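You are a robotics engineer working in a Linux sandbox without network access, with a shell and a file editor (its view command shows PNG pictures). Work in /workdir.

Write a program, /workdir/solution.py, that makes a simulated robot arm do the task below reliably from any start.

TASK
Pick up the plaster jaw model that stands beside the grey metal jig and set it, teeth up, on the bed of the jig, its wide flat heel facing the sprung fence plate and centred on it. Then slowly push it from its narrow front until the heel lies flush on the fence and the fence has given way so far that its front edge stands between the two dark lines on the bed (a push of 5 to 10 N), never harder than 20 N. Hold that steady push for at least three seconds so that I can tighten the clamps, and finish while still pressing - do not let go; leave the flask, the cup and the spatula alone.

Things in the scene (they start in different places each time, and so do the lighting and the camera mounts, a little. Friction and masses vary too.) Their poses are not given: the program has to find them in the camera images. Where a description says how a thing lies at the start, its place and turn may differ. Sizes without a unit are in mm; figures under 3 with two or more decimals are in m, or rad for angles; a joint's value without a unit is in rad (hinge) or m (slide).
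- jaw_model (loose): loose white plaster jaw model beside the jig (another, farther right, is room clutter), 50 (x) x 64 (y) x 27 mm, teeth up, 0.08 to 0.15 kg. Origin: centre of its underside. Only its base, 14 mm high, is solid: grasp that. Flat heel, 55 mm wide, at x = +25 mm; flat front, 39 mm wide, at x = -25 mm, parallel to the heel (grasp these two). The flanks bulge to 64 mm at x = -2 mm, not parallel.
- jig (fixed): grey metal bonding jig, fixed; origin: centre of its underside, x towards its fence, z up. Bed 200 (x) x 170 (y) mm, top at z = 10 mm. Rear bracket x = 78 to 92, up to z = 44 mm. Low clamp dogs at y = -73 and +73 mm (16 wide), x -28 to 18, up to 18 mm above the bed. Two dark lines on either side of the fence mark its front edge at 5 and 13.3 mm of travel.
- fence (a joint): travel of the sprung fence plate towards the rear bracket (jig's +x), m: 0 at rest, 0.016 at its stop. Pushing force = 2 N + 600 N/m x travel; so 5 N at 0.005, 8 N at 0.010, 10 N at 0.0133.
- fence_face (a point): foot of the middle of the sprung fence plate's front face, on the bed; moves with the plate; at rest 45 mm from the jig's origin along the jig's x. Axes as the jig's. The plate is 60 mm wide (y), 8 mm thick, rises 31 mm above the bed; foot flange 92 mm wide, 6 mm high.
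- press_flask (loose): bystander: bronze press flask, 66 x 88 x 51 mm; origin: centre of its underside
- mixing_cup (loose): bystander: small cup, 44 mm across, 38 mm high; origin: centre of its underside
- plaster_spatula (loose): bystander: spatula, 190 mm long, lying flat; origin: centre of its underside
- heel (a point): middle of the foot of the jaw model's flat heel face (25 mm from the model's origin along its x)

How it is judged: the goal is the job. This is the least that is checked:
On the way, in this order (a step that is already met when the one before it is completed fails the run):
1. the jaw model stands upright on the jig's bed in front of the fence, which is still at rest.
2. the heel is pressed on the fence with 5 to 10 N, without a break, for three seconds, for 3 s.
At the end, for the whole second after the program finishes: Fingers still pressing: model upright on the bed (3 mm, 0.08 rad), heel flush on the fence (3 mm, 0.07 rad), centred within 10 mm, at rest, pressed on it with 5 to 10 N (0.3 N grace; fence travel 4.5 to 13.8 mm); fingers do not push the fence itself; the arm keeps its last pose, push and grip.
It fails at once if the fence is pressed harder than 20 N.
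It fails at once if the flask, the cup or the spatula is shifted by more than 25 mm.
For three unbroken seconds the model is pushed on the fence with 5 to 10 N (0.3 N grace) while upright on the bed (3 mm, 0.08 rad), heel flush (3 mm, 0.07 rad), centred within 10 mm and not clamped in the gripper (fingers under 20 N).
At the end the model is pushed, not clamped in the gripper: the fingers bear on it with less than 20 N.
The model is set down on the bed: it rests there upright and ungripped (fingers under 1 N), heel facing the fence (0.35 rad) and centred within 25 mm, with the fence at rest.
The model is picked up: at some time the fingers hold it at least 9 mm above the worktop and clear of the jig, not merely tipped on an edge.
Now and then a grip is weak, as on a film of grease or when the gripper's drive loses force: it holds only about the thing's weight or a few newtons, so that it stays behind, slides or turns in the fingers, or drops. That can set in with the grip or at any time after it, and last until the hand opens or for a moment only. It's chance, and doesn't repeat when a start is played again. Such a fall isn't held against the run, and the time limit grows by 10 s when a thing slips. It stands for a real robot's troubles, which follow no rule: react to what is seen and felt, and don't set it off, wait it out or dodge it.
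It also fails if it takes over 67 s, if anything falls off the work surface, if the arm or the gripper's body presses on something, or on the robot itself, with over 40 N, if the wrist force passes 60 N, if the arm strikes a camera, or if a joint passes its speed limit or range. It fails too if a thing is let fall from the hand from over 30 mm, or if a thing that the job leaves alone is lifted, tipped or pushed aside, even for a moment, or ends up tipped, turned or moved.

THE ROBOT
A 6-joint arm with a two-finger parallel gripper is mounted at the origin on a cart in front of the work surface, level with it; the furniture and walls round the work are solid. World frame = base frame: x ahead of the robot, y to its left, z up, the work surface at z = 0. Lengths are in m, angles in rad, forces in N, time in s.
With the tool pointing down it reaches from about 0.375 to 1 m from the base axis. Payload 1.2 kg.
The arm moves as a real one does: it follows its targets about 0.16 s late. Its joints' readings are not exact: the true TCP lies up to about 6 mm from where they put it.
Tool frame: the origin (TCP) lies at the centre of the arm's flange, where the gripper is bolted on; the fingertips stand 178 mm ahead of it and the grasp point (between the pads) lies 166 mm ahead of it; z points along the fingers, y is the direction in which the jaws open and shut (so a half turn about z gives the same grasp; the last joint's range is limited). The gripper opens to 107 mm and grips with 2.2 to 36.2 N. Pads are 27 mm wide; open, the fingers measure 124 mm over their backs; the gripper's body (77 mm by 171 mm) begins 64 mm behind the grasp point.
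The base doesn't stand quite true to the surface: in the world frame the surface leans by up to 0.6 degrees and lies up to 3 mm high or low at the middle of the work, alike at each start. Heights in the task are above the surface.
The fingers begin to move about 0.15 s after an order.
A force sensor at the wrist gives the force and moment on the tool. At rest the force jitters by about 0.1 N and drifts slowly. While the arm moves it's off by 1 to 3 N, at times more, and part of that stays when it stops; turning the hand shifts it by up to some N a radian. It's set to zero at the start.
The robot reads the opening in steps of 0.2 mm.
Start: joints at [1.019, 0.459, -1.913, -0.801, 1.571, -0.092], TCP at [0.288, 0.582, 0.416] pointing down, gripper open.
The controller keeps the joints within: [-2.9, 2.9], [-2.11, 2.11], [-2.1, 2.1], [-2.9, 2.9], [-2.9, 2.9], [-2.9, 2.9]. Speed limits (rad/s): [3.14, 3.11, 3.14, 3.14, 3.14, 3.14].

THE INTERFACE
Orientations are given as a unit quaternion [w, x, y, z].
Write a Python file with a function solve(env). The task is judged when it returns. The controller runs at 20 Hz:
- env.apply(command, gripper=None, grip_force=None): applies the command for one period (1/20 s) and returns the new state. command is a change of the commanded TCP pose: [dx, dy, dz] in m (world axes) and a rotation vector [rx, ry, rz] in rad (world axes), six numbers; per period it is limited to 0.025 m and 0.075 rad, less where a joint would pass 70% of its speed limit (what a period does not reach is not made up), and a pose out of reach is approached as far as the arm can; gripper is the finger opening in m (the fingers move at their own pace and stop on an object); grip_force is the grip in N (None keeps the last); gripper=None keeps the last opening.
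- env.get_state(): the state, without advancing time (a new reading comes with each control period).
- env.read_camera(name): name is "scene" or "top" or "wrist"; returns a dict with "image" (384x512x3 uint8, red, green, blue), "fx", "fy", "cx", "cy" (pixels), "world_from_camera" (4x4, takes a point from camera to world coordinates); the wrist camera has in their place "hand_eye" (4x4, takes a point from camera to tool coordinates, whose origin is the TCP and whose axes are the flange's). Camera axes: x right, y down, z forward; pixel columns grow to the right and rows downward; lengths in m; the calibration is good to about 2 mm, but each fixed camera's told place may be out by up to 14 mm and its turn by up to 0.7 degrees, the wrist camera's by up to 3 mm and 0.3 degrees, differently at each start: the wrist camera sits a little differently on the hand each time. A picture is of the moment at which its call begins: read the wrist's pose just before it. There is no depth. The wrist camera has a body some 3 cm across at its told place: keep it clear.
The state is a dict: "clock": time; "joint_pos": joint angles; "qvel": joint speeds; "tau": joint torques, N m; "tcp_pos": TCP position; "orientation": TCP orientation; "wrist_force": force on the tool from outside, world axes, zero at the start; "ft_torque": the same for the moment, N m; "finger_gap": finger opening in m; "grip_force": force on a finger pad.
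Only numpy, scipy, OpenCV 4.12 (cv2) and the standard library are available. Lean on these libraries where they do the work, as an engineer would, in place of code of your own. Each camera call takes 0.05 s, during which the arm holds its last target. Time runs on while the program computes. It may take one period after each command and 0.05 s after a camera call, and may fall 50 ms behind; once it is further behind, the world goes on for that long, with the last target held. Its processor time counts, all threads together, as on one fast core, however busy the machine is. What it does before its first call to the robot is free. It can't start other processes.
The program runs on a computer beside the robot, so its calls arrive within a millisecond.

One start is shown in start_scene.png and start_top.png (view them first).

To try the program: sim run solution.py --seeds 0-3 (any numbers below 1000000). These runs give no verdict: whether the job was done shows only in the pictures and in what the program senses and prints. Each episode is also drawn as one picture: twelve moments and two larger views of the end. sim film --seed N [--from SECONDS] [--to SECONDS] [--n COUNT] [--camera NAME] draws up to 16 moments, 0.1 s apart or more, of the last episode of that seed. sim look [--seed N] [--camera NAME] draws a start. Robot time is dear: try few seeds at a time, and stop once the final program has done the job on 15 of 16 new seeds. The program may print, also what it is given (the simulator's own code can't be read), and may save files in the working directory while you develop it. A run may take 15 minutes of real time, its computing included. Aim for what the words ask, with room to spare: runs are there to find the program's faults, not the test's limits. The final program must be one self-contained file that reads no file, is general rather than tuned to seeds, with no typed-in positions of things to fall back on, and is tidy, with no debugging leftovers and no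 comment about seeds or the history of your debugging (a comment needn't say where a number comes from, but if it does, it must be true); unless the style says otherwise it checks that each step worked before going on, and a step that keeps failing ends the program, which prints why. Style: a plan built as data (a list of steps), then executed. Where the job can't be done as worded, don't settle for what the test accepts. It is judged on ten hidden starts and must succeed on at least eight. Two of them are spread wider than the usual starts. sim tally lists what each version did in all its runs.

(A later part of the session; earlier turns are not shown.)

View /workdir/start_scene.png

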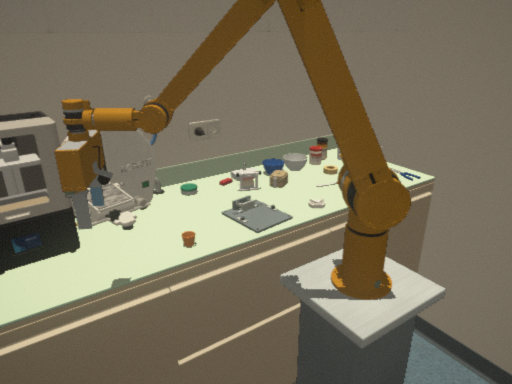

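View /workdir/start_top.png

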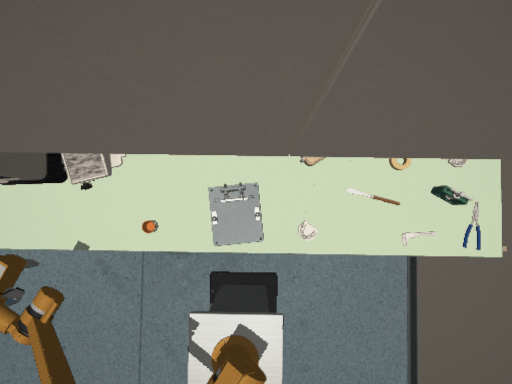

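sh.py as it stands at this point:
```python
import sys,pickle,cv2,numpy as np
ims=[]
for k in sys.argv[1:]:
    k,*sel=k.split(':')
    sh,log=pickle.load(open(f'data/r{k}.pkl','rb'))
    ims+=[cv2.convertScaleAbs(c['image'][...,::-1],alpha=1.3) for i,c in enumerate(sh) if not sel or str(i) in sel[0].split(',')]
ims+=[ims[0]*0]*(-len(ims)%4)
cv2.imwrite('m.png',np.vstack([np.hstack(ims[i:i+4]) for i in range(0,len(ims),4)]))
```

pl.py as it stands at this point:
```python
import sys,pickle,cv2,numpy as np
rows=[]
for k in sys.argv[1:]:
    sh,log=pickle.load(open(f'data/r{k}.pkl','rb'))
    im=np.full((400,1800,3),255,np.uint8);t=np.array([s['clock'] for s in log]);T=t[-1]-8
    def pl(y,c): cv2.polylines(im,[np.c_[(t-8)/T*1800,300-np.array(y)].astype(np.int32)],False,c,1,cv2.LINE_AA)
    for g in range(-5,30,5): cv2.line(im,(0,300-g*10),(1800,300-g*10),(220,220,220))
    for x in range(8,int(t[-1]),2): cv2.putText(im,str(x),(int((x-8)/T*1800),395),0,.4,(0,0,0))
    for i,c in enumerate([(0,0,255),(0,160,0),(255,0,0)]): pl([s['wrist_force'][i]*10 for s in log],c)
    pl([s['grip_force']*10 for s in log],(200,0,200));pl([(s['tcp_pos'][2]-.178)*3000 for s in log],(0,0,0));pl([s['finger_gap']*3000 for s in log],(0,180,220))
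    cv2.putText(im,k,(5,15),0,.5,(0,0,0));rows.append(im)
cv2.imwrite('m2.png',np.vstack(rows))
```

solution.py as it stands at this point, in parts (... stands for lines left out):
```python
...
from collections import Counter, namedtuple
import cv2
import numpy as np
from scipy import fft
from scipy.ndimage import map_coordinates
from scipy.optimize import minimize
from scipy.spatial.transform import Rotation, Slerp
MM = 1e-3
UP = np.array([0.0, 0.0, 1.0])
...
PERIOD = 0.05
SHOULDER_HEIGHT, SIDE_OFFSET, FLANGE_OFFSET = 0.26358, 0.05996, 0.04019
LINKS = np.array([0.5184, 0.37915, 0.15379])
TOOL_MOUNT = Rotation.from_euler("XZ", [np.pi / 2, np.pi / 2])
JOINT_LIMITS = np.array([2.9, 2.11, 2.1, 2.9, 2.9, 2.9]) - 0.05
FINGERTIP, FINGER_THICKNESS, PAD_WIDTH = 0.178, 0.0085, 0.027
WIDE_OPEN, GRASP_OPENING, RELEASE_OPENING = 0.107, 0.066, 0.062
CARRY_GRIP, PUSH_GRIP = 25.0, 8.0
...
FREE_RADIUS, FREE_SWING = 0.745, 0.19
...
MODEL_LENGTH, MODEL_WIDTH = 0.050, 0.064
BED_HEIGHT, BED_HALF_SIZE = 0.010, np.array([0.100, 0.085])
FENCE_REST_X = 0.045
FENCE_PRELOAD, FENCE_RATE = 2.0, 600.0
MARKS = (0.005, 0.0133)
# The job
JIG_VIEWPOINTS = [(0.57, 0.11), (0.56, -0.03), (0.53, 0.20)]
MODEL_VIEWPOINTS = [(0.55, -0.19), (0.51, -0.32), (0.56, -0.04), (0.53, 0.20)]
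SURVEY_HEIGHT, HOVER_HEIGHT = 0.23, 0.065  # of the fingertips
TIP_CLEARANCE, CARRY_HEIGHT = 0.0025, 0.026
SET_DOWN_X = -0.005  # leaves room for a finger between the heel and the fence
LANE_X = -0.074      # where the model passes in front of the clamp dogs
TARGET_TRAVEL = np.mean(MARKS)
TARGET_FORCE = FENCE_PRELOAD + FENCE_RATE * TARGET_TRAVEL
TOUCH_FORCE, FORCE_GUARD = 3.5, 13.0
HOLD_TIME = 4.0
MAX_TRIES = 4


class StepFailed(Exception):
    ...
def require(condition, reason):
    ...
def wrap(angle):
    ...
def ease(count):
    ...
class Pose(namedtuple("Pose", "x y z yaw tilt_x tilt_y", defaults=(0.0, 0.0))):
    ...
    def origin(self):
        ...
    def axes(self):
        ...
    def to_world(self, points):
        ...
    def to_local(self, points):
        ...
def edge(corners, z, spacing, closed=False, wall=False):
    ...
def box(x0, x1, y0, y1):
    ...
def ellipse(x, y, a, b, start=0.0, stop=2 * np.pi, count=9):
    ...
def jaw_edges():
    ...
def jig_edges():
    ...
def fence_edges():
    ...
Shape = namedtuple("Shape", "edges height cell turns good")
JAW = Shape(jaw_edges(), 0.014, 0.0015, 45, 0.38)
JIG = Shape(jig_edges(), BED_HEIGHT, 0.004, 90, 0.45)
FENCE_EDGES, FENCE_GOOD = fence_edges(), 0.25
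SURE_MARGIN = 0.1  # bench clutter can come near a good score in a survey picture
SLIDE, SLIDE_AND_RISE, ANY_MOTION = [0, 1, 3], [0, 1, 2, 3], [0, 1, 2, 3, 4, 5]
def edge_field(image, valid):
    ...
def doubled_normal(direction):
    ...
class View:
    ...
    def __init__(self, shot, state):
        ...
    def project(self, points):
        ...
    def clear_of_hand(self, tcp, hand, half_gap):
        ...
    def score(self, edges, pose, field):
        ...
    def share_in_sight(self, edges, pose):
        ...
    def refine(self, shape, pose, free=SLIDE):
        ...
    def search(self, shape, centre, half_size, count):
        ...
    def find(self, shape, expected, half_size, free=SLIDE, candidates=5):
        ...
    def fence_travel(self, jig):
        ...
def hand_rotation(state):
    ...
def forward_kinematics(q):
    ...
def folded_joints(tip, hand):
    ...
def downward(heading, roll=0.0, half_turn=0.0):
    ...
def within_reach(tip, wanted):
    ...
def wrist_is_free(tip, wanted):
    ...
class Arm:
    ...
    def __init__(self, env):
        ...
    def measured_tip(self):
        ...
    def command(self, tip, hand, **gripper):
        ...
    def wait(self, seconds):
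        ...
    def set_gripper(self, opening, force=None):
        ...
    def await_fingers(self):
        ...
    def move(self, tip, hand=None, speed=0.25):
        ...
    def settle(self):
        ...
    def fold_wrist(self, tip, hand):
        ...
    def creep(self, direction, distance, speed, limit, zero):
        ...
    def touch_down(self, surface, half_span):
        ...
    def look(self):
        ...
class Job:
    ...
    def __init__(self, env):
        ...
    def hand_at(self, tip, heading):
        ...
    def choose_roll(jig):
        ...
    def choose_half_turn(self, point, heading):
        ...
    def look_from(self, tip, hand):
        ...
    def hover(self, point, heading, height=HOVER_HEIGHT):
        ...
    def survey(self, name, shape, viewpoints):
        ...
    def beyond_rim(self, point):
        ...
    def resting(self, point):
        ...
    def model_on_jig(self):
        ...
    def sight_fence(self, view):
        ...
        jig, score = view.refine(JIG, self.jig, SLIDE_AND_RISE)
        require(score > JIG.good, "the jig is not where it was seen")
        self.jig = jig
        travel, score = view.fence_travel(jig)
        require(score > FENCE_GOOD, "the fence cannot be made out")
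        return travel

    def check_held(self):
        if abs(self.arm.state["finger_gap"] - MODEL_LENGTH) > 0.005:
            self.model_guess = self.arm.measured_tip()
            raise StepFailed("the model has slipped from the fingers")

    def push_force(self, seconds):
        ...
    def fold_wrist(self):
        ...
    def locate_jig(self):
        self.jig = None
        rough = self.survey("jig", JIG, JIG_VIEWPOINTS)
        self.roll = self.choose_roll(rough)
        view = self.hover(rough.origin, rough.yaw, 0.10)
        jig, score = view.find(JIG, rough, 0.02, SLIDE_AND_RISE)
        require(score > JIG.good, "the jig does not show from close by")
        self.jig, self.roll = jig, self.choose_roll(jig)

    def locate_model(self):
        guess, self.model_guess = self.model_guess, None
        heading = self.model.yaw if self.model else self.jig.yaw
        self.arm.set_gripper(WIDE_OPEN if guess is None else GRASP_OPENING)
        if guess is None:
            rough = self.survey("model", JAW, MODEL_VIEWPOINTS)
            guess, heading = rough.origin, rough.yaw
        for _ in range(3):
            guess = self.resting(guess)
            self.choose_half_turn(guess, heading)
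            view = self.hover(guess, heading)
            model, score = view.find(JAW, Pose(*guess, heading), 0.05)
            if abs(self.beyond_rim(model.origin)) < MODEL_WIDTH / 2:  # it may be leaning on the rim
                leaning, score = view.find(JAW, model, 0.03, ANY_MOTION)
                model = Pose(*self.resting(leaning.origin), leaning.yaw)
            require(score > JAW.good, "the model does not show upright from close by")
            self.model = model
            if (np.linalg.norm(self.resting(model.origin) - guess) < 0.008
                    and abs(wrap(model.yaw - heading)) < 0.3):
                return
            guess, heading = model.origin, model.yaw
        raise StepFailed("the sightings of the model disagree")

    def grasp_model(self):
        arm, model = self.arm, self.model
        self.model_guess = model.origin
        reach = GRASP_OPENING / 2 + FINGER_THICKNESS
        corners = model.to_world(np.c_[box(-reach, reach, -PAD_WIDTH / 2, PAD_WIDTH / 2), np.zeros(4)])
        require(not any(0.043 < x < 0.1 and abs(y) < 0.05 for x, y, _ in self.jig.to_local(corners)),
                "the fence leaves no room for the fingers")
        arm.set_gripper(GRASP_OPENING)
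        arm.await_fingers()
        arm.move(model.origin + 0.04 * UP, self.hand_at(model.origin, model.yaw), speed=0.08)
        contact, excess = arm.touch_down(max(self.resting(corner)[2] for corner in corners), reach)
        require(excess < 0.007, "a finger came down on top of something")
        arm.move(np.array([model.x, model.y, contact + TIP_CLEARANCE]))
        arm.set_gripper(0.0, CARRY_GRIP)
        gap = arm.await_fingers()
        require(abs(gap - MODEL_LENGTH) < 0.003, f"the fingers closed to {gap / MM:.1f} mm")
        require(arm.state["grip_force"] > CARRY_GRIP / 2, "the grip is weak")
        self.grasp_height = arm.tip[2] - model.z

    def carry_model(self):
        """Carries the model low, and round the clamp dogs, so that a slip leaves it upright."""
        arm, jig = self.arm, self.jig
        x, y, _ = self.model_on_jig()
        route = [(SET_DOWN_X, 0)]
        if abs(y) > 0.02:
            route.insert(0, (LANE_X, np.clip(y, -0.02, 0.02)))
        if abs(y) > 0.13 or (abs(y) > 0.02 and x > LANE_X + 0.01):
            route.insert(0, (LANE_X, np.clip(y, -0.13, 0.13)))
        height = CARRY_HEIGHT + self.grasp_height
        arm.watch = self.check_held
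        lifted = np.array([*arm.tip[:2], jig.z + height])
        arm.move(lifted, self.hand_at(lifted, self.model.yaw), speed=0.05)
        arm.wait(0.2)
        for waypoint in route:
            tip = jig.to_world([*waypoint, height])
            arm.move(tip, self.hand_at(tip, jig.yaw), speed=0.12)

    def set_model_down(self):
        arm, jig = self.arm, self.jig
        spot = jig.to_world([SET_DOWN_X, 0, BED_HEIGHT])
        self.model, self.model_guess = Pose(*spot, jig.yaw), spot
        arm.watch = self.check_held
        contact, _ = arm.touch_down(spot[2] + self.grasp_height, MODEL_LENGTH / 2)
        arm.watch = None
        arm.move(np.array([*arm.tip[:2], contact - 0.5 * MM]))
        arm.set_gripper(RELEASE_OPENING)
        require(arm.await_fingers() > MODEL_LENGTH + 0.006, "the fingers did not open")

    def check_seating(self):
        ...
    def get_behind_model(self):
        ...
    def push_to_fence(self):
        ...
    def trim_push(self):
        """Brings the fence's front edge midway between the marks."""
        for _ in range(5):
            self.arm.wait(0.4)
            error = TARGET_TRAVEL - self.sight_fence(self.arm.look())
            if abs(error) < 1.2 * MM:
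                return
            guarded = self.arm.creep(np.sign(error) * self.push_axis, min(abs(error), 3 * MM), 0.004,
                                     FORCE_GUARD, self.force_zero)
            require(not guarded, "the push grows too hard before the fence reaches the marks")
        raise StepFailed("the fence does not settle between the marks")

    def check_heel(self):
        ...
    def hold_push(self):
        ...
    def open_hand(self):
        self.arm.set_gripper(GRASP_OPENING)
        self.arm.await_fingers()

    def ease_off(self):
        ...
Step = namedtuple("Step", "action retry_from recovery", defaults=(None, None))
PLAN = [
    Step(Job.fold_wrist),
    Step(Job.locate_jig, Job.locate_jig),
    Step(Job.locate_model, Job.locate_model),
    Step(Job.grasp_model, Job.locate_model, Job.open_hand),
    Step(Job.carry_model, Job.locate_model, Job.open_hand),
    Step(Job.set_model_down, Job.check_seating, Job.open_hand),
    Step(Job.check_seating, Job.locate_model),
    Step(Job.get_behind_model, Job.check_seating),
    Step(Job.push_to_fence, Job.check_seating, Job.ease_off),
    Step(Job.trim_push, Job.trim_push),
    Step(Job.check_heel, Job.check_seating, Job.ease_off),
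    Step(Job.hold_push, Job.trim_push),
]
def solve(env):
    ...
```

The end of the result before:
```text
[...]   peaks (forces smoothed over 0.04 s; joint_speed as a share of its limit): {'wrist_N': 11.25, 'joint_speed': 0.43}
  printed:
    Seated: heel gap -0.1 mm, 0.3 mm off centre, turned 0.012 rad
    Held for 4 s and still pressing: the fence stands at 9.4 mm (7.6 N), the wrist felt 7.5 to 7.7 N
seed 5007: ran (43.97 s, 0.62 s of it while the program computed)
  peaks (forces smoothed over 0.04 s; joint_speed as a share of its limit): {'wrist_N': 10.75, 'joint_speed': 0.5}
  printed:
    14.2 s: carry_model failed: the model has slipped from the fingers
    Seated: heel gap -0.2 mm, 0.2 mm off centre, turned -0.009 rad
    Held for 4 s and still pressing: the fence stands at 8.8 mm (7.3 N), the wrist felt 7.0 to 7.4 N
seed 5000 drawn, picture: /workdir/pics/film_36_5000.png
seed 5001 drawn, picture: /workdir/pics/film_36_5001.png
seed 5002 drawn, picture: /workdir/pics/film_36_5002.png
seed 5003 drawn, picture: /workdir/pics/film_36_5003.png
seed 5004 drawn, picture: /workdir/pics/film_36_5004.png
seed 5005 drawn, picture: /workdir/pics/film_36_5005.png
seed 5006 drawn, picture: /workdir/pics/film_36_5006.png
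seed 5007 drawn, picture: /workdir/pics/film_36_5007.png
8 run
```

```bash
cd /workdir; sim run solution.py --seeds 5008-5015; python3 -c "
import cv2,glob,numpy as np
ims=[cv2.resize(cv2.imread(glob.glob(f'pics/film_*_{s}.png')[0])[675:],None,fx=.55,fy=.55,interpolation=cv2.INTER_AREA) for s in range(5000,5016)]
ims+=[ims[0]*0]*2
cv2.imwrite('m.png',np.vstack([np.hstack(ims[i:i+3]) for i in range(0,18,3)]))"; sim tally
```

View /workdir/m.png

```text
seed 5008: ran (37.93 s, 0.58 s of it while the program computed)
  peaks (forces smoothed over 0.04 s; joint_speed as a share of its limit): {'wrist_N': 12.02, 'joint_speed': 0.43}
  printed:
    Seated: heel gap -0.1 mm, 0.5 mm off centre, turned -0.000 rad
    Held for 4 s and still pressing: the fence stands at 9.8 mm (7.9 N), the wrist felt 8.0 to 8.3 N
seed 5009: ran (37.38 s, 0.78 s of it while the program computed)
  peaks (forces smoothed over 0.04 s; joint_speed as a share of its limit): {'wrist_N': 9.69, 'joint_speed': 0.43}
  printed:
    Seated: heel gap -0.1 mm, -0.2 mm off centre, turned 0.012 rad
    Held for 4 s and still pressing: the fence stands at 9.4 mm (7.6 N), the wrist felt 7.4 to 7.7 N
seed 5010: ran (40.19 s, 1.09 s of it while the program computed)
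  peaks (forces smoothed over 0.04 s; joint_speed as a share of its limit): {'wrist_N': 15.09, 'joint_speed': 0.43}
  printed:
    Seated: heel gap -0.1 mm, -1.0 mm off centre, turned 0.005 rad
    Held for 4 s and still pressing: the fence stands at 10.2 mm (8.1 N), the wrist felt 7.7 to 7.9 N
seed 5011: ran (37.85 s, 0.9 s of it while the program computed)
  peaks (forces smoothed over 0.04 s; joint_speed as a share of its limit): {'wrist_N': 14.23, 'joint_speed': 0.43}
  printed:
    Seated: heel gap -0.0 mm, 0.4 mm off centre, turned -0.005 rad
    Held for 4 s and still pressing: the fence stands at 8.6 mm (7.2 N), the wrist felt 7.4 to 7.6 N
seed 5012: ran (39.68 s, 0.72 s of it while the program computed)
  peaks (forces smoothed over 0.04 s; joint_speed as a share of its limit): {'wrist_N': 10.26, 'joint_speed': 0.43}
  printed:
    Seated: heel gap -0.5 mm, 0.2 mm off centre, turned 0.002 rad
    Held for 4 s and still pressing: the fence stands at 9.0 mm (7.4 N), the wrist felt 7.6 to 7.9 N
seed 5013: ran (39.38 s, 0.92 s of it while the program computed)
  peaks (forces smoothed over 0.04 s; joint_speed as a share of its limit): {'wrist_N': 14.58, 'joint_speed': 0.43}
  printed:
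    Seated: heel gap -0.3 mm, 0.1 mm off centre, turned 0.016 rad
    Held for 4 s and still pressing: the fence stands at 10.0 mm (8.0 N), the wrist felt 5.8 to 6.0 N
seed 5014: ran (36.23 s, 0.78 s of it while the program computed)
  peaks (forces smoothed over 0.04 s; joint_speed as a share of its limit): {'wrist_N': 14.36, 'joint_speed': 0.43}
  printed:
    Seated: heel gap -0.2 mm, 0.7 mm off centre, turned 0.003 rad
    Held for 4 s and still pressing: the fence stands at 9.6 mm (7.8 N), the wrist felt 7.3 to 7.5 N
seed 5015: ran (36.13 s, 0.78 s of it while the program computed)
  peaks (forces smoothed over 0.04 s; joint_speed as a share of its limit): {'wrist_N': 11.6, 'joint_speed': 0.43}
  printed:
    Seated: heel gap -0.1 mm, 0.8 mm off centre, turned 0.012 rad
    Held for 4 s and still pressing: the fence stands at 9.2 mm (7.5 N), the wrist felt 7.4 to 7.6 N
seed 5008 drawn, picture: /workdir/pics/film_44_5008.png
seed 5009 drawn, picture: /workdir/pics/film_44_5009.png
seed 5010 drawn, picture: /workdir/pics/film_44_5010.png
seed 5011 drawn, picture: /workdir/pics/film_44_5011.png
seed 5012 drawn, picture: /workdir/pics/film_44_5012.png
seed 5013 drawn, picture: /workdir/pics/film_44_5013.png
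seed 5014 drawn, picture: /workdir/pics/film_44_5014.png
seed 5015 drawn, picture: /workdir/pics/film_44_5015.png
8 run
versions 1-5: 14 runs
version 6, d1.py: 1 runs, on seeds 40; peak wrist force 14 N, highest fall 4 mm, largest shift of a thing to be left alone 0 mm
version 7, d2.py: 1 runs, on seeds 41; peak wrist force 11 N, highest fall 4 mm, largest shift of a thing to be left alone 5 mm
version 8, d3.py: 1 runs, on seeds 12; peak wrist force 8 N, highest fall 0 mm, largest shift of a thing to be left alone 0 mm
version 9, d4.py: 1 runs, on seeds 4; peak wrist force 12 N, highest fall 0 mm, largest shift of a thing to be left alone 0 mm
version 10, dev.py: 4 runs, on seeds 12,100,111,139; peak wrist force 14 N, highest fall 0 mm, largest shift of a thing to be left alone 0 mm
version 11, d1.py: 1 runs, on seeds 42; peak wrist force 11 N, highest fall 15 mm, largest shift of a thing to be left alone 0 mm
version 12, d2.py: 1 runs, on seeds 43; peak wrist force 11 N, highest fall 10 mm, largest shift of a thing to be left alone 0 mm
version 13, d3.py: 1 runs, on seeds 41; peak wrist force 0 N, highest fall 0 mm, largest shift of a thing to be left alone 0 mm
version 14, d2.py: 1 runs, on seeds 44; peak wrist force 60 N, highest fall 10 mm, largest shift of a thing to be left alone 0 mm
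version 15, d3.py: 1 runs, on seeds 41; peak wrist force 10 N, highest fall 0 mm, largest shift of a thing to be left alone 4 mm
version 16, d2.py: 1 runs, on seeds 44; peak wrist force 11 N, highest fall 7 mm, largest shift of a thing to be left alone 0 mm
version 17, solution.py as it stands: 16 runs, on seeds 5000-5015; peak wrist force 15 N, highest fall 0 mm, largest shift of a thing to be left alone 0 mm
```

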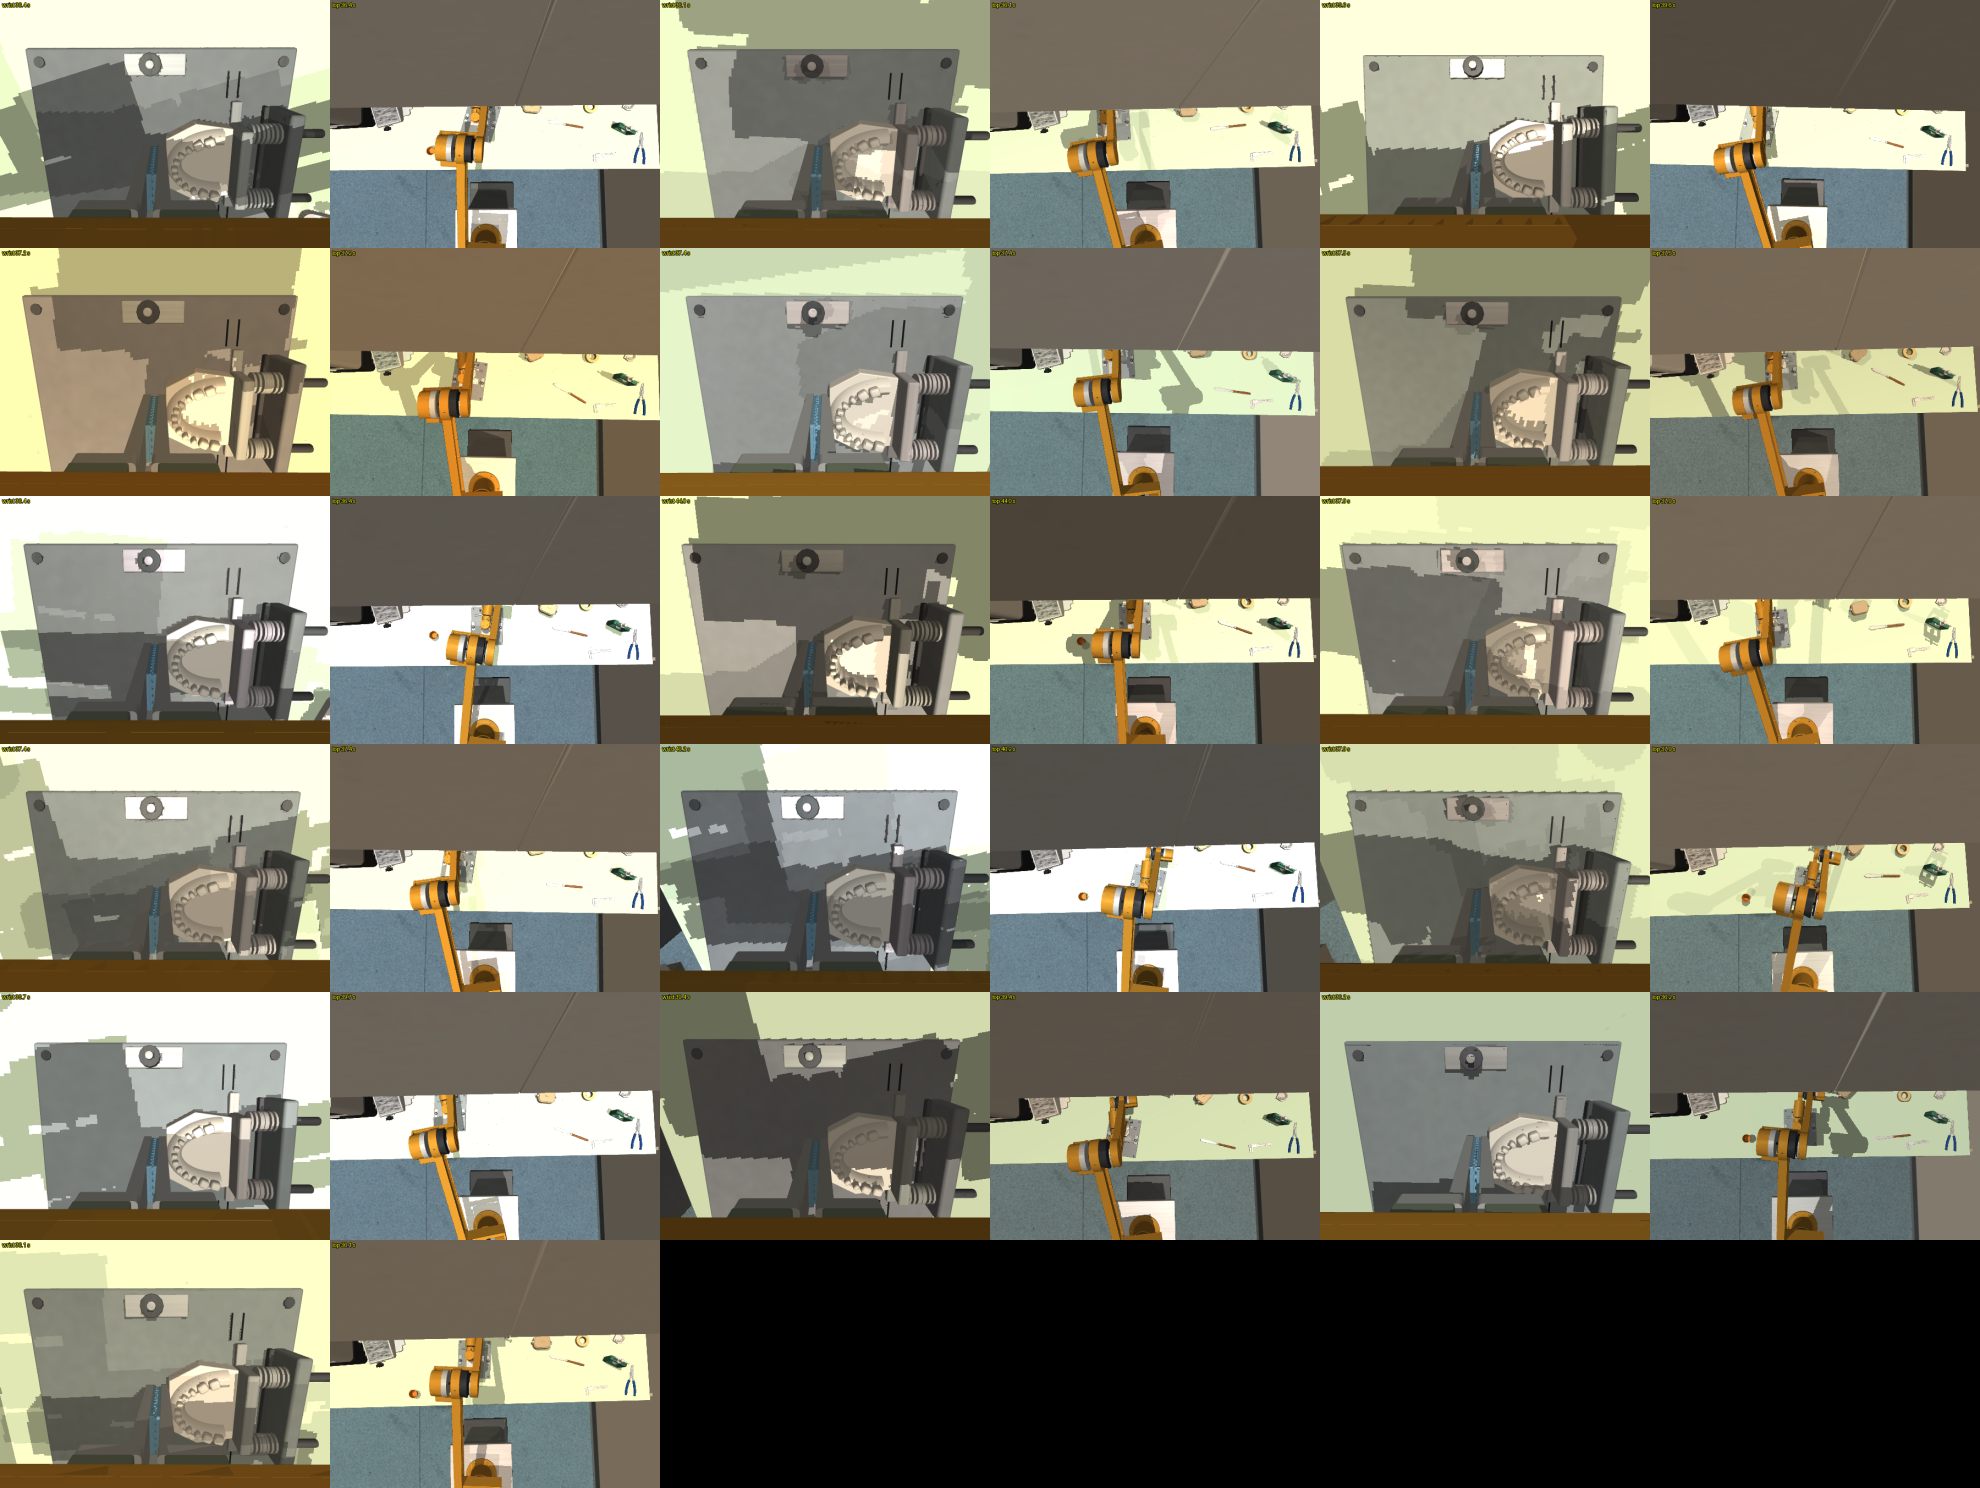

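```bash
cd /workdir; sim film --seed 41 --from 8.5 --to 16 --n 16 --camera wrist; python3 sh.py 925256:2,3,4; python3 pl.py 925256
```

View /workdir/m.png

View /workdir/pics/part_2_41.png

View /workdir/m2.png

```text
picture: /workdir/pics/part_2_41.png
```

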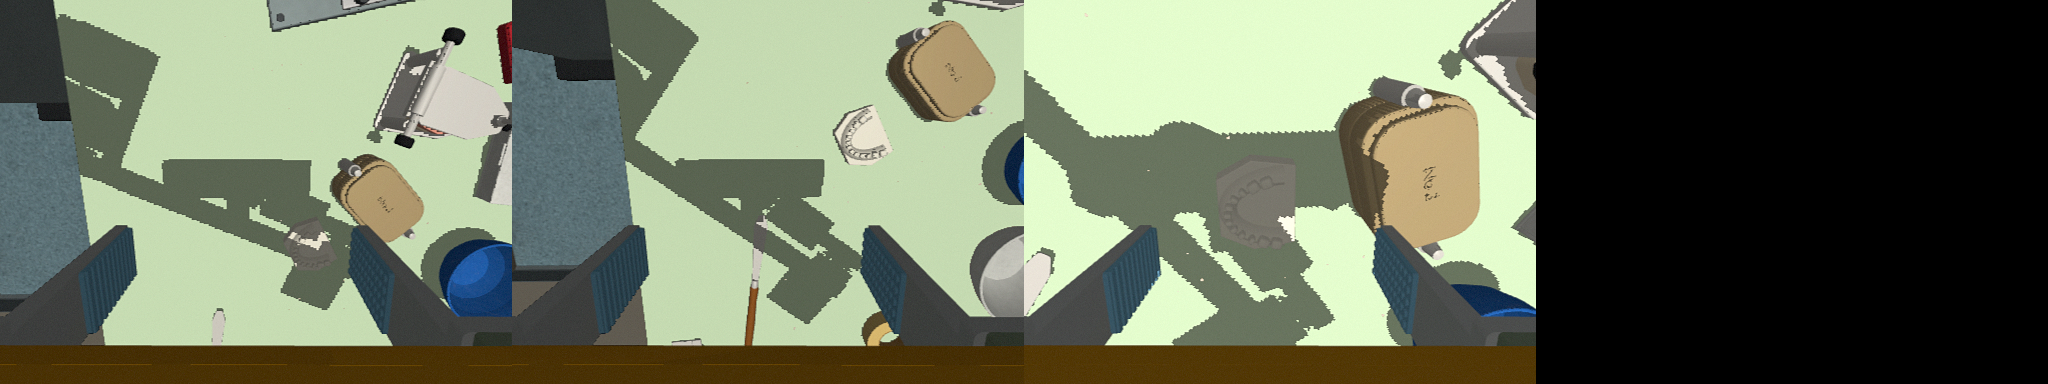

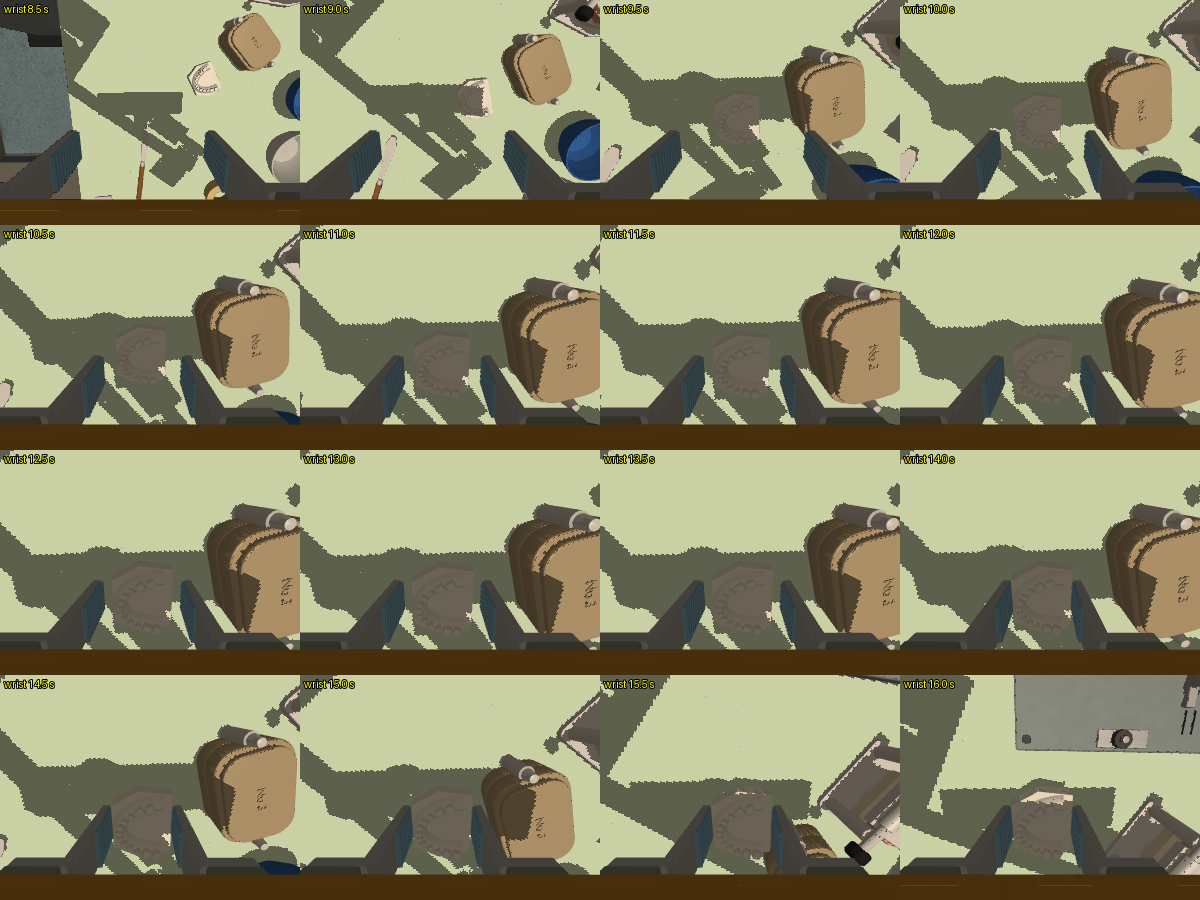

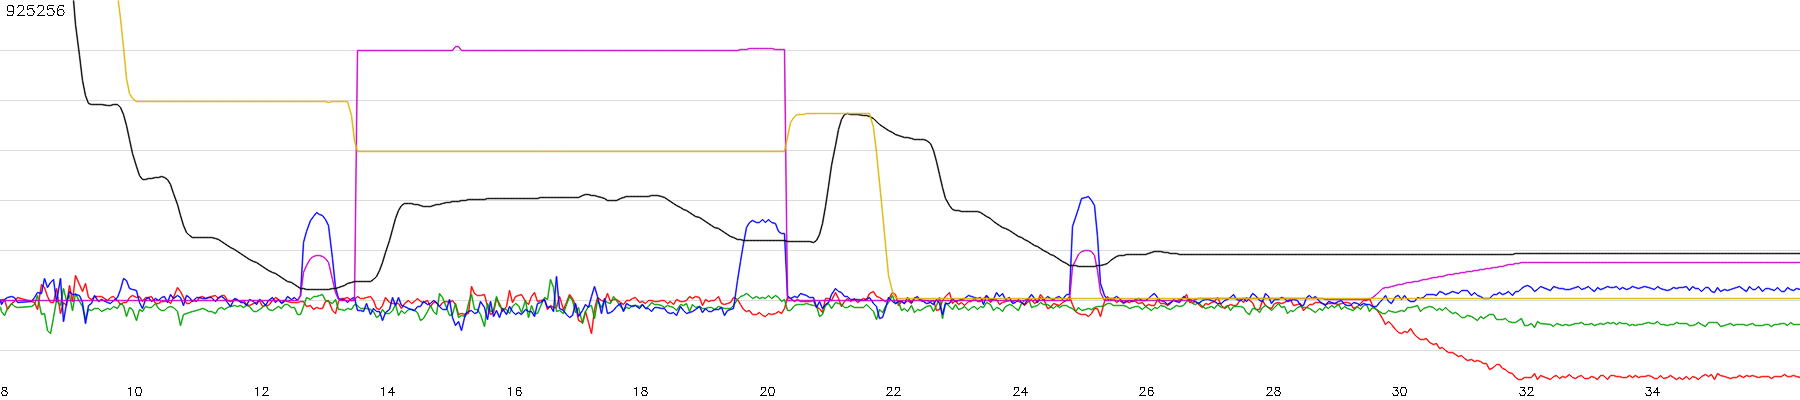

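```bash
cd /workdir; python3 - <<'E'
s=open('solution.py').read()
def rep(a,b):
    global s
    assert a in s,a
    s=s.replace(a,b)
rep("TARGET_TRAVEL = np","OPEN_STRIP_X = 0.53  # taller things stand at the back of the bench: low sideways moves keep before this\nTARGET_TRAVEL = np")
a=s.index("    def carry_model(");b=s.index("    def set_model_down")
s=s[:a]+'''    def carry_model(self):
        """Carries the model low, so that a slip leaves it upright."""
        arm = self.arm
        height = self.jig.z + CARRY_HEIGHT + self.grasp_height
        arm.watch = self.check_held
        lifted = np.array([*arm.tip[:2], height])
        arm.move(lifted, self.hand_at(lifted, self.model.yaw), speed=0.05)
        arm.wait(0.2)
        for (x, y, _), heading in self.carry_route():
            tip = np.array([x, y, height])
            arm.move(tip, self.hand_at(tip, heading), speed=0.12)

'''+s[b:]
rep("    def check_held(",'''    def carry_route(self):
        """Points and headings: along the open strip, on to the bed before the clamp dogs, up to the fence."""
        jig, model, route = self.jig, self.model, []
        x, y, _ = self.model_on_jig()
        entry = jig.to_world([LANE_X, np.clip(y, -ENTRY_Y, ENTRY_Y), 0])
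        if abs(y) > ENTRY_Y + MODEL_WIDTH / 2:
            route += [((OPEN_STRIP_X, point[1], 0), heading)
                      for point, heading in ((model.origin, model.yaw), (entry, jig.yaw))
                      if point[0] > OPEN_STRIP_X]
        if abs(y) > 0.02:
            if abs(y) > ENTRY_Y or x > LANE_X + 0.01:
                route.append((entry, jig.yaw))
            route.append((jig.to_world([LANE_X, np.copysign(0.02, y), 0]), jig.yaw))
        return [*route, (jig.to_world([SET_DOWN_X, 0, 0]), jig.yaw)]

    def check_held(''')
rep("OPEN_STRIP_X = 0.53 ","ENTRY_Y = 0.13       # where that lane starts, beside the bed\nOPEN_STRIP_X = 0.53 ")
rep('''        self.arm.set_gripper(WIDE_OPEN if guess is None else GRASP_OPENING)
        if guess is None:
''','''        if guess is None:
            self.arm.set_gripper(WIDE_OPEN)
''')
rep('''rough.origin, rough.yaw
        for _''','''rough.origin, rough.yaw
        self.arm.set_gripper(GRASP_OPENING)
        for _''')
rep('''        arm.set_gripper(GRASP_OPENING)
        arm.await_fingers()
        arm.move(model''','''        require(arm.state["finger_gap"] > GRASP_OPENING - 0.003, "the fingers did not open")
        arm.move(model''')
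rep("abs(error) < 1.2 * MM","abs(error) < 1.7 * MM")
rep("front edge midway between","front edge to about midway between")
open('solution.py','w').write(s)
E
awk 'length>115' solution.py; sim run solution.py --seeds 41; sim run solution.py --seeds 114; sim tally | tail -1
```

```text
seed 41: ran (39.58 s, 0.73 s of it while the program computed)
  peaks (forces smoothed over 0.04 s; joint_speed as a share of its limit): {'wrist_N': 8.47, 'joint_speed': 0.43}
  printed:
    Seated: heel gap -0.1 mm, 0.1 mm off centre, turned 0.016 rad
    Held for 4 s and still pressing: the fence stands at 9.0 mm (7.4 N), the wrist felt 7.6 to 7.9 N
seed 41 drawn, picture: /workdir/pics/film_45_41.png
1 run
seed 114: ran (37.28 s, 0.47 s of it while the program computed)
  peaks (forces smoothed over 0.04 s; joint_speed as a share of its limit): {'wrist_N': 9.41, 'joint_speed': 0.43}
  printed:
    Seated: heel gap -0.1 mm, 1.4 mm off centre, turned 0.009 rad
    Held for 4 s and still pressing: the fence stands at 8.8 mm (7.3 N), the wrist felt 7.6 to 7.8 N
seed 114 drawn, picture: /workdir/pics/film_46_114.png
1 run
version 18, solution.py as it stands: 2 runs, on seeds 41,114; peak wrist force 9 N, highest fall 0 mm, largest shift of a thing to be left alone 0 mm
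```

```bash
cd /workdir; sim run solution.py --seeds 7000-7015 | grep -v -e drawn -e printed: | sed 's/  peaks (.*): /  /'; python3 -c "
import cv2,glob,numpy as np
ims=[cv2.resize(cv2.imread(glob.glob(f'pics/film_*_{s}.png')[0])[675:,:600],None,fx=.8,fy=.8,interpolation=cv2.INTER_AREA) for s in range(7000,7016)]
cv2.imwrite('m.png',np.vstack([np.hstack(ims[i:i+4]) for i in range(0,16,4)]))"; sim tally | tail -2
```

View /workdir/m.png

```text
seed 7000: ran (36.92 s, 0.52 s of it while the program computed)
  {'wrist_N': 13.78, 'joint_speed': 0.43}
    Seated: heel gap -0.3 mm, 0.3 mm off centre, turned 0.008 rad
    Held for 4 s and still pressing: the fence stands at 9.6 mm (7.8 N), the wrist felt 7.6 to 7.8 N
seed 7001: ran (37.45 s, 0.75 s of it while the program computed)
  {'wrist_N': 10.78, 'joint_speed': 0.43}
    Seated: heel gap -0.1 mm, 0.5 mm off centre, turned 0.009 rad
    Held for 4 s and still pressing: the fence stands at 10.4 mm (8.2 N), the wrist felt 7.8 to 8.0 N
seed 7002: ran (36.58 s, 0.53 s of it while the program computed)
  {'wrist_N': 13.0, 'joint_speed': 0.49}
    Seated: heel gap 0.0 mm, 0.4 mm off centre, turned 0.004 rad
    Held for 4 s and still pressing: the fence stands at 10.8 mm (8.5 N), the wrist felt 7.9 to 8.1 N
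seed 7003: ran (36.06 s, 0.66 s of it while the program computed)
  {'wrist_N': 12.51, 'joint_speed': 0.46}
    Seated: heel gap -0.3 mm, -0.2 mm off centre, turned 0.008 rad
    Held for 4 s and still pressing: the fence stands at 9.4 mm (7.6 N), the wrist felt 7.6 to 7.9 N
seed 7004: ran (37.89 s, 0.74 s of it while the program computed)
  {'wrist_N': 16.05, 'joint_speed': 0.43}
    Seated: heel gap -0.2 mm, 0.1 mm off centre, turned 0.006 rad
    Held for 4 s and still pressing: the fence stands at 10.2 mm (8.1 N), the wrist felt 7.5 to 7.7 N
seed 7005: ran (36.47 s, 0.52 s of it while the program computed)
  {'wrist_N': 12.55, 'joint_speed': 0.44}
    Seated: heel gap -0.1 mm, 1.0 mm off centre, turned 0.011 rad
    Held for 4 s and still pressing: the fence stands at 10.0 mm (8.0 N), the wrist felt 7.6 to 7.8 N
seed 7006: ran (36.15 s, 0.7 s of it while the program computed)
  {'wrist_N': 12.46, 'joint_speed': 0.43}
    Seated: heel gap -0.2 mm, 0.8 mm off centre, turned 0.007 rad
    Held for 4 s and still pressing: the fence stands at 9.2 mm (7.5 N), the wrist felt 7.7 to 7.9 N
seed 7007: ran (36.68 s, 0.42 s of it while the program computed)
  {'wrist_N': 10.52, 'joint_speed': 0.43}
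    Seated: heel gap -0.3 mm, 1.7 mm off centre, turned 0.015 rad
    Held for 4 s and still pressing: the fence stands at 9.2 mm (7.5 N), the wrist felt 7.5 to 7.8 N
seed 7008: ran (38.54 s, 0.74 s of it while the program computed)
  {'wrist_N': 10.03, 'joint_speed': 0.43}
    Seated: heel gap -0.0 mm, -0.4 mm off centre, turned 0.009 rad
    Held for 4 s and still pressing: the fence stands at 8.4 mm (7.0 N), the wrist felt 7.4 to 7.6 N
seed 7009: ran (37.93 s, 0.83 s of it while the program computed)
  {'wrist_N': 14.19, 'joint_speed': 0.43}
    Seated: heel gap -0.0 mm, -0.2 mm off centre, turned 0.014 rad
    Held for 4 s and still pressing: the fence stands at 9.6 mm (7.8 N), the wrist felt 8.0 to 8.3 N
seed 7010: ran (39.0 s, 0.6 s of it while the program computed)
  {'wrist_N': 13.99, 'joint_speed': 0.43}
    Seated: heel gap -0.4 mm, -0.1 mm off centre, turned 0.005 rad
    Held for 4 s and still pressing: the fence stands at 9.6 mm (7.8 N), the wrist felt 7.8 to 8.0 N
seed 7011: ran (37.4 s, 0.7 s of it while the program computed)
  {'wrist_N': 8.76, 'joint_speed': 0.43}
    Seated: heel gap -0.2 mm, 0.7 mm off centre, turned 0.000 rad
    Held for 4 s and still pressing: the fence stands at 8.8 mm (7.3 N), the wrist felt 7.7 to 7.9 N
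seed 7012: ran (38.84 s, 0.44 s of it while the program computed)
  {'wrist_N': 10.76, 'joint_speed': 0.47}
    Seated: heel gap -0.2 mm, -0.2 mm off centre, turned 0.011 rad
    Held for 4 s and still pressing: the fence stands at 10.0 mm (8.0 N), the wrist felt 8.0 to 8.2 N
seed 7013: ran (36.22 s, 0.57 s of it while the program computed)
  {'wrist_N': 11.41, 'joint_speed': 0.44}
    Seated: heel gap -0.2 mm, 0.4 mm off centre, turned 0.009 rad
    Held for 4 s and still pressing: the fence stands at 8.4 mm (7.0 N), the wrist felt 7.5 to 7.7 N
seed 7014: ran (36.85 s, 0.55 s of it while the program computed)
  {'wrist_N': 9.47, 'joint_speed': 0.43}
    Seated: heel gap -0.3 mm, -0.2 mm off centre, turned -0.001 rad
    Held for 4 s and still pressing: the fence stands at 9.2 mm (7.5 N), the wrist felt 7.5 to 7.8 N
seed 7015: ran (39.0 s, 0.85 s of it while the program computed)
  {'wrist_N': 11.95, 'joint_speed': 0.43}
    Seated: heel gap -0.3 mm, -0.5 mm off centre, turned 0.015 rad
    Held for 4 s and still pressing: the fence stands at 9.8 mm (7.9 N), the wrist felt 7.8 to 8.1 N
16 run
version 17, solution.py: 16 runs, on seeds 5000-5015; peak wrist force 15 N, highest fall 0 mm, largest shift of a thing to be left alone 0 mm
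version 18, solution.py as it stands: 18 runs, on seeds 41,114,7000-7015; peak wrist force 16 N, highest fall 0 mm, largest shift of a thing to be left alone 0 mm
```

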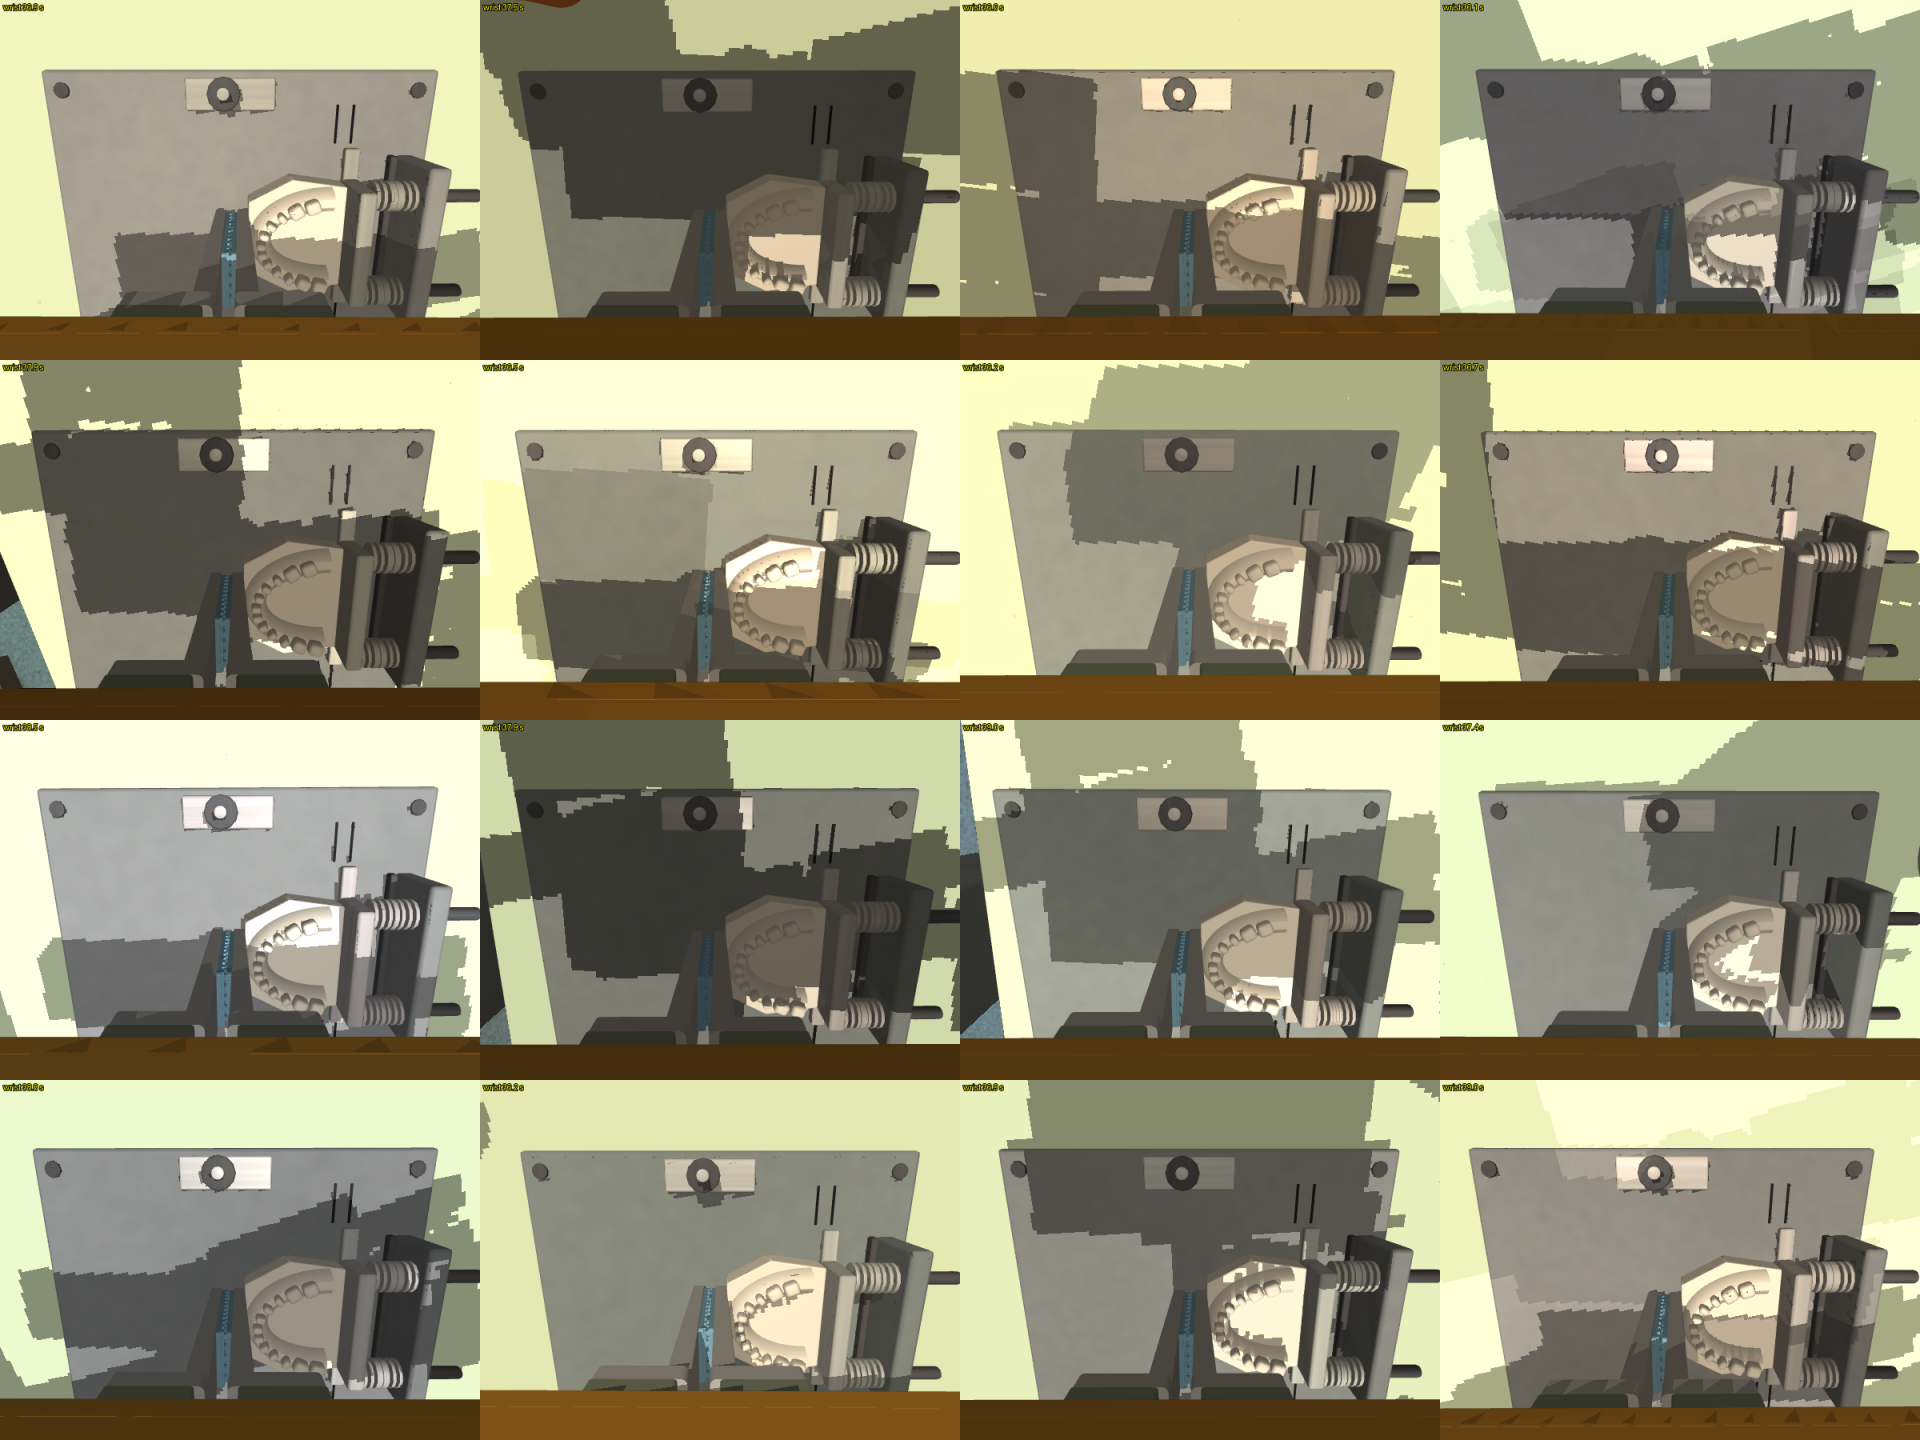

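```bash
cd /workdir; python3 - <<'E'
from solution import *
j=Job.__new__(Job);j.jig=Pose(.64,.08,0,.2)
for l in [(-.074,-.128),(-.074,-.07),(-.074,-.01),(-.005,.007),(-.02,-.04),(-.1,-.35)]:
    j.model=Pose(*j.jig.to_world([*l,0]),.3);print(l,[tuple(j.jig.to_local(p)[:2].round(3).tolist()) for p,_ in j.carry_route()])
E
mkdir -p dev; mv data looks.txt m.png m2.png d[1-4].py dev.py drop.py fail.py hooks.py k.py k2.py kin.py pl.py probe.py r.py sh.py tp.py tv.py v.py dev/; rm -rf __pycache__; grep -n -i -E "seed|debug|open\(|pickle" solution.py; ls; sim tally | tail -1
```

```text
(-0.074, -0.128) [(-0.074, -0.02), (-0.005, -0.0)]
(-0.074, -0.07) [(-0.074, -0.02), (-0.005, -0.0)]
(-0.074, -0.01) [(-0.005, -0.0)]
(-0.005, 0.007) [(-0.005, -0.0)]
(-0.02, -0.04) [(-0.074, -0.04), (-0.074, -0.02), (-0.005, -0.0)]
(-0.1, -0.35) [(-0.18, -0.334), (-0.136, -0.117), (-0.074, -0.13), (-0.074, -0.02), (-0.005, -0.0)]
dev
pics
solution.py
start_scene.png
start_top.png
version 18, solution.py as it stands: 18 runs, on seeds 41,114,7000-7015; peak wrist force 16 N, highest fall 0 mm, largest shift of a thing to be left alone 0 mm
```

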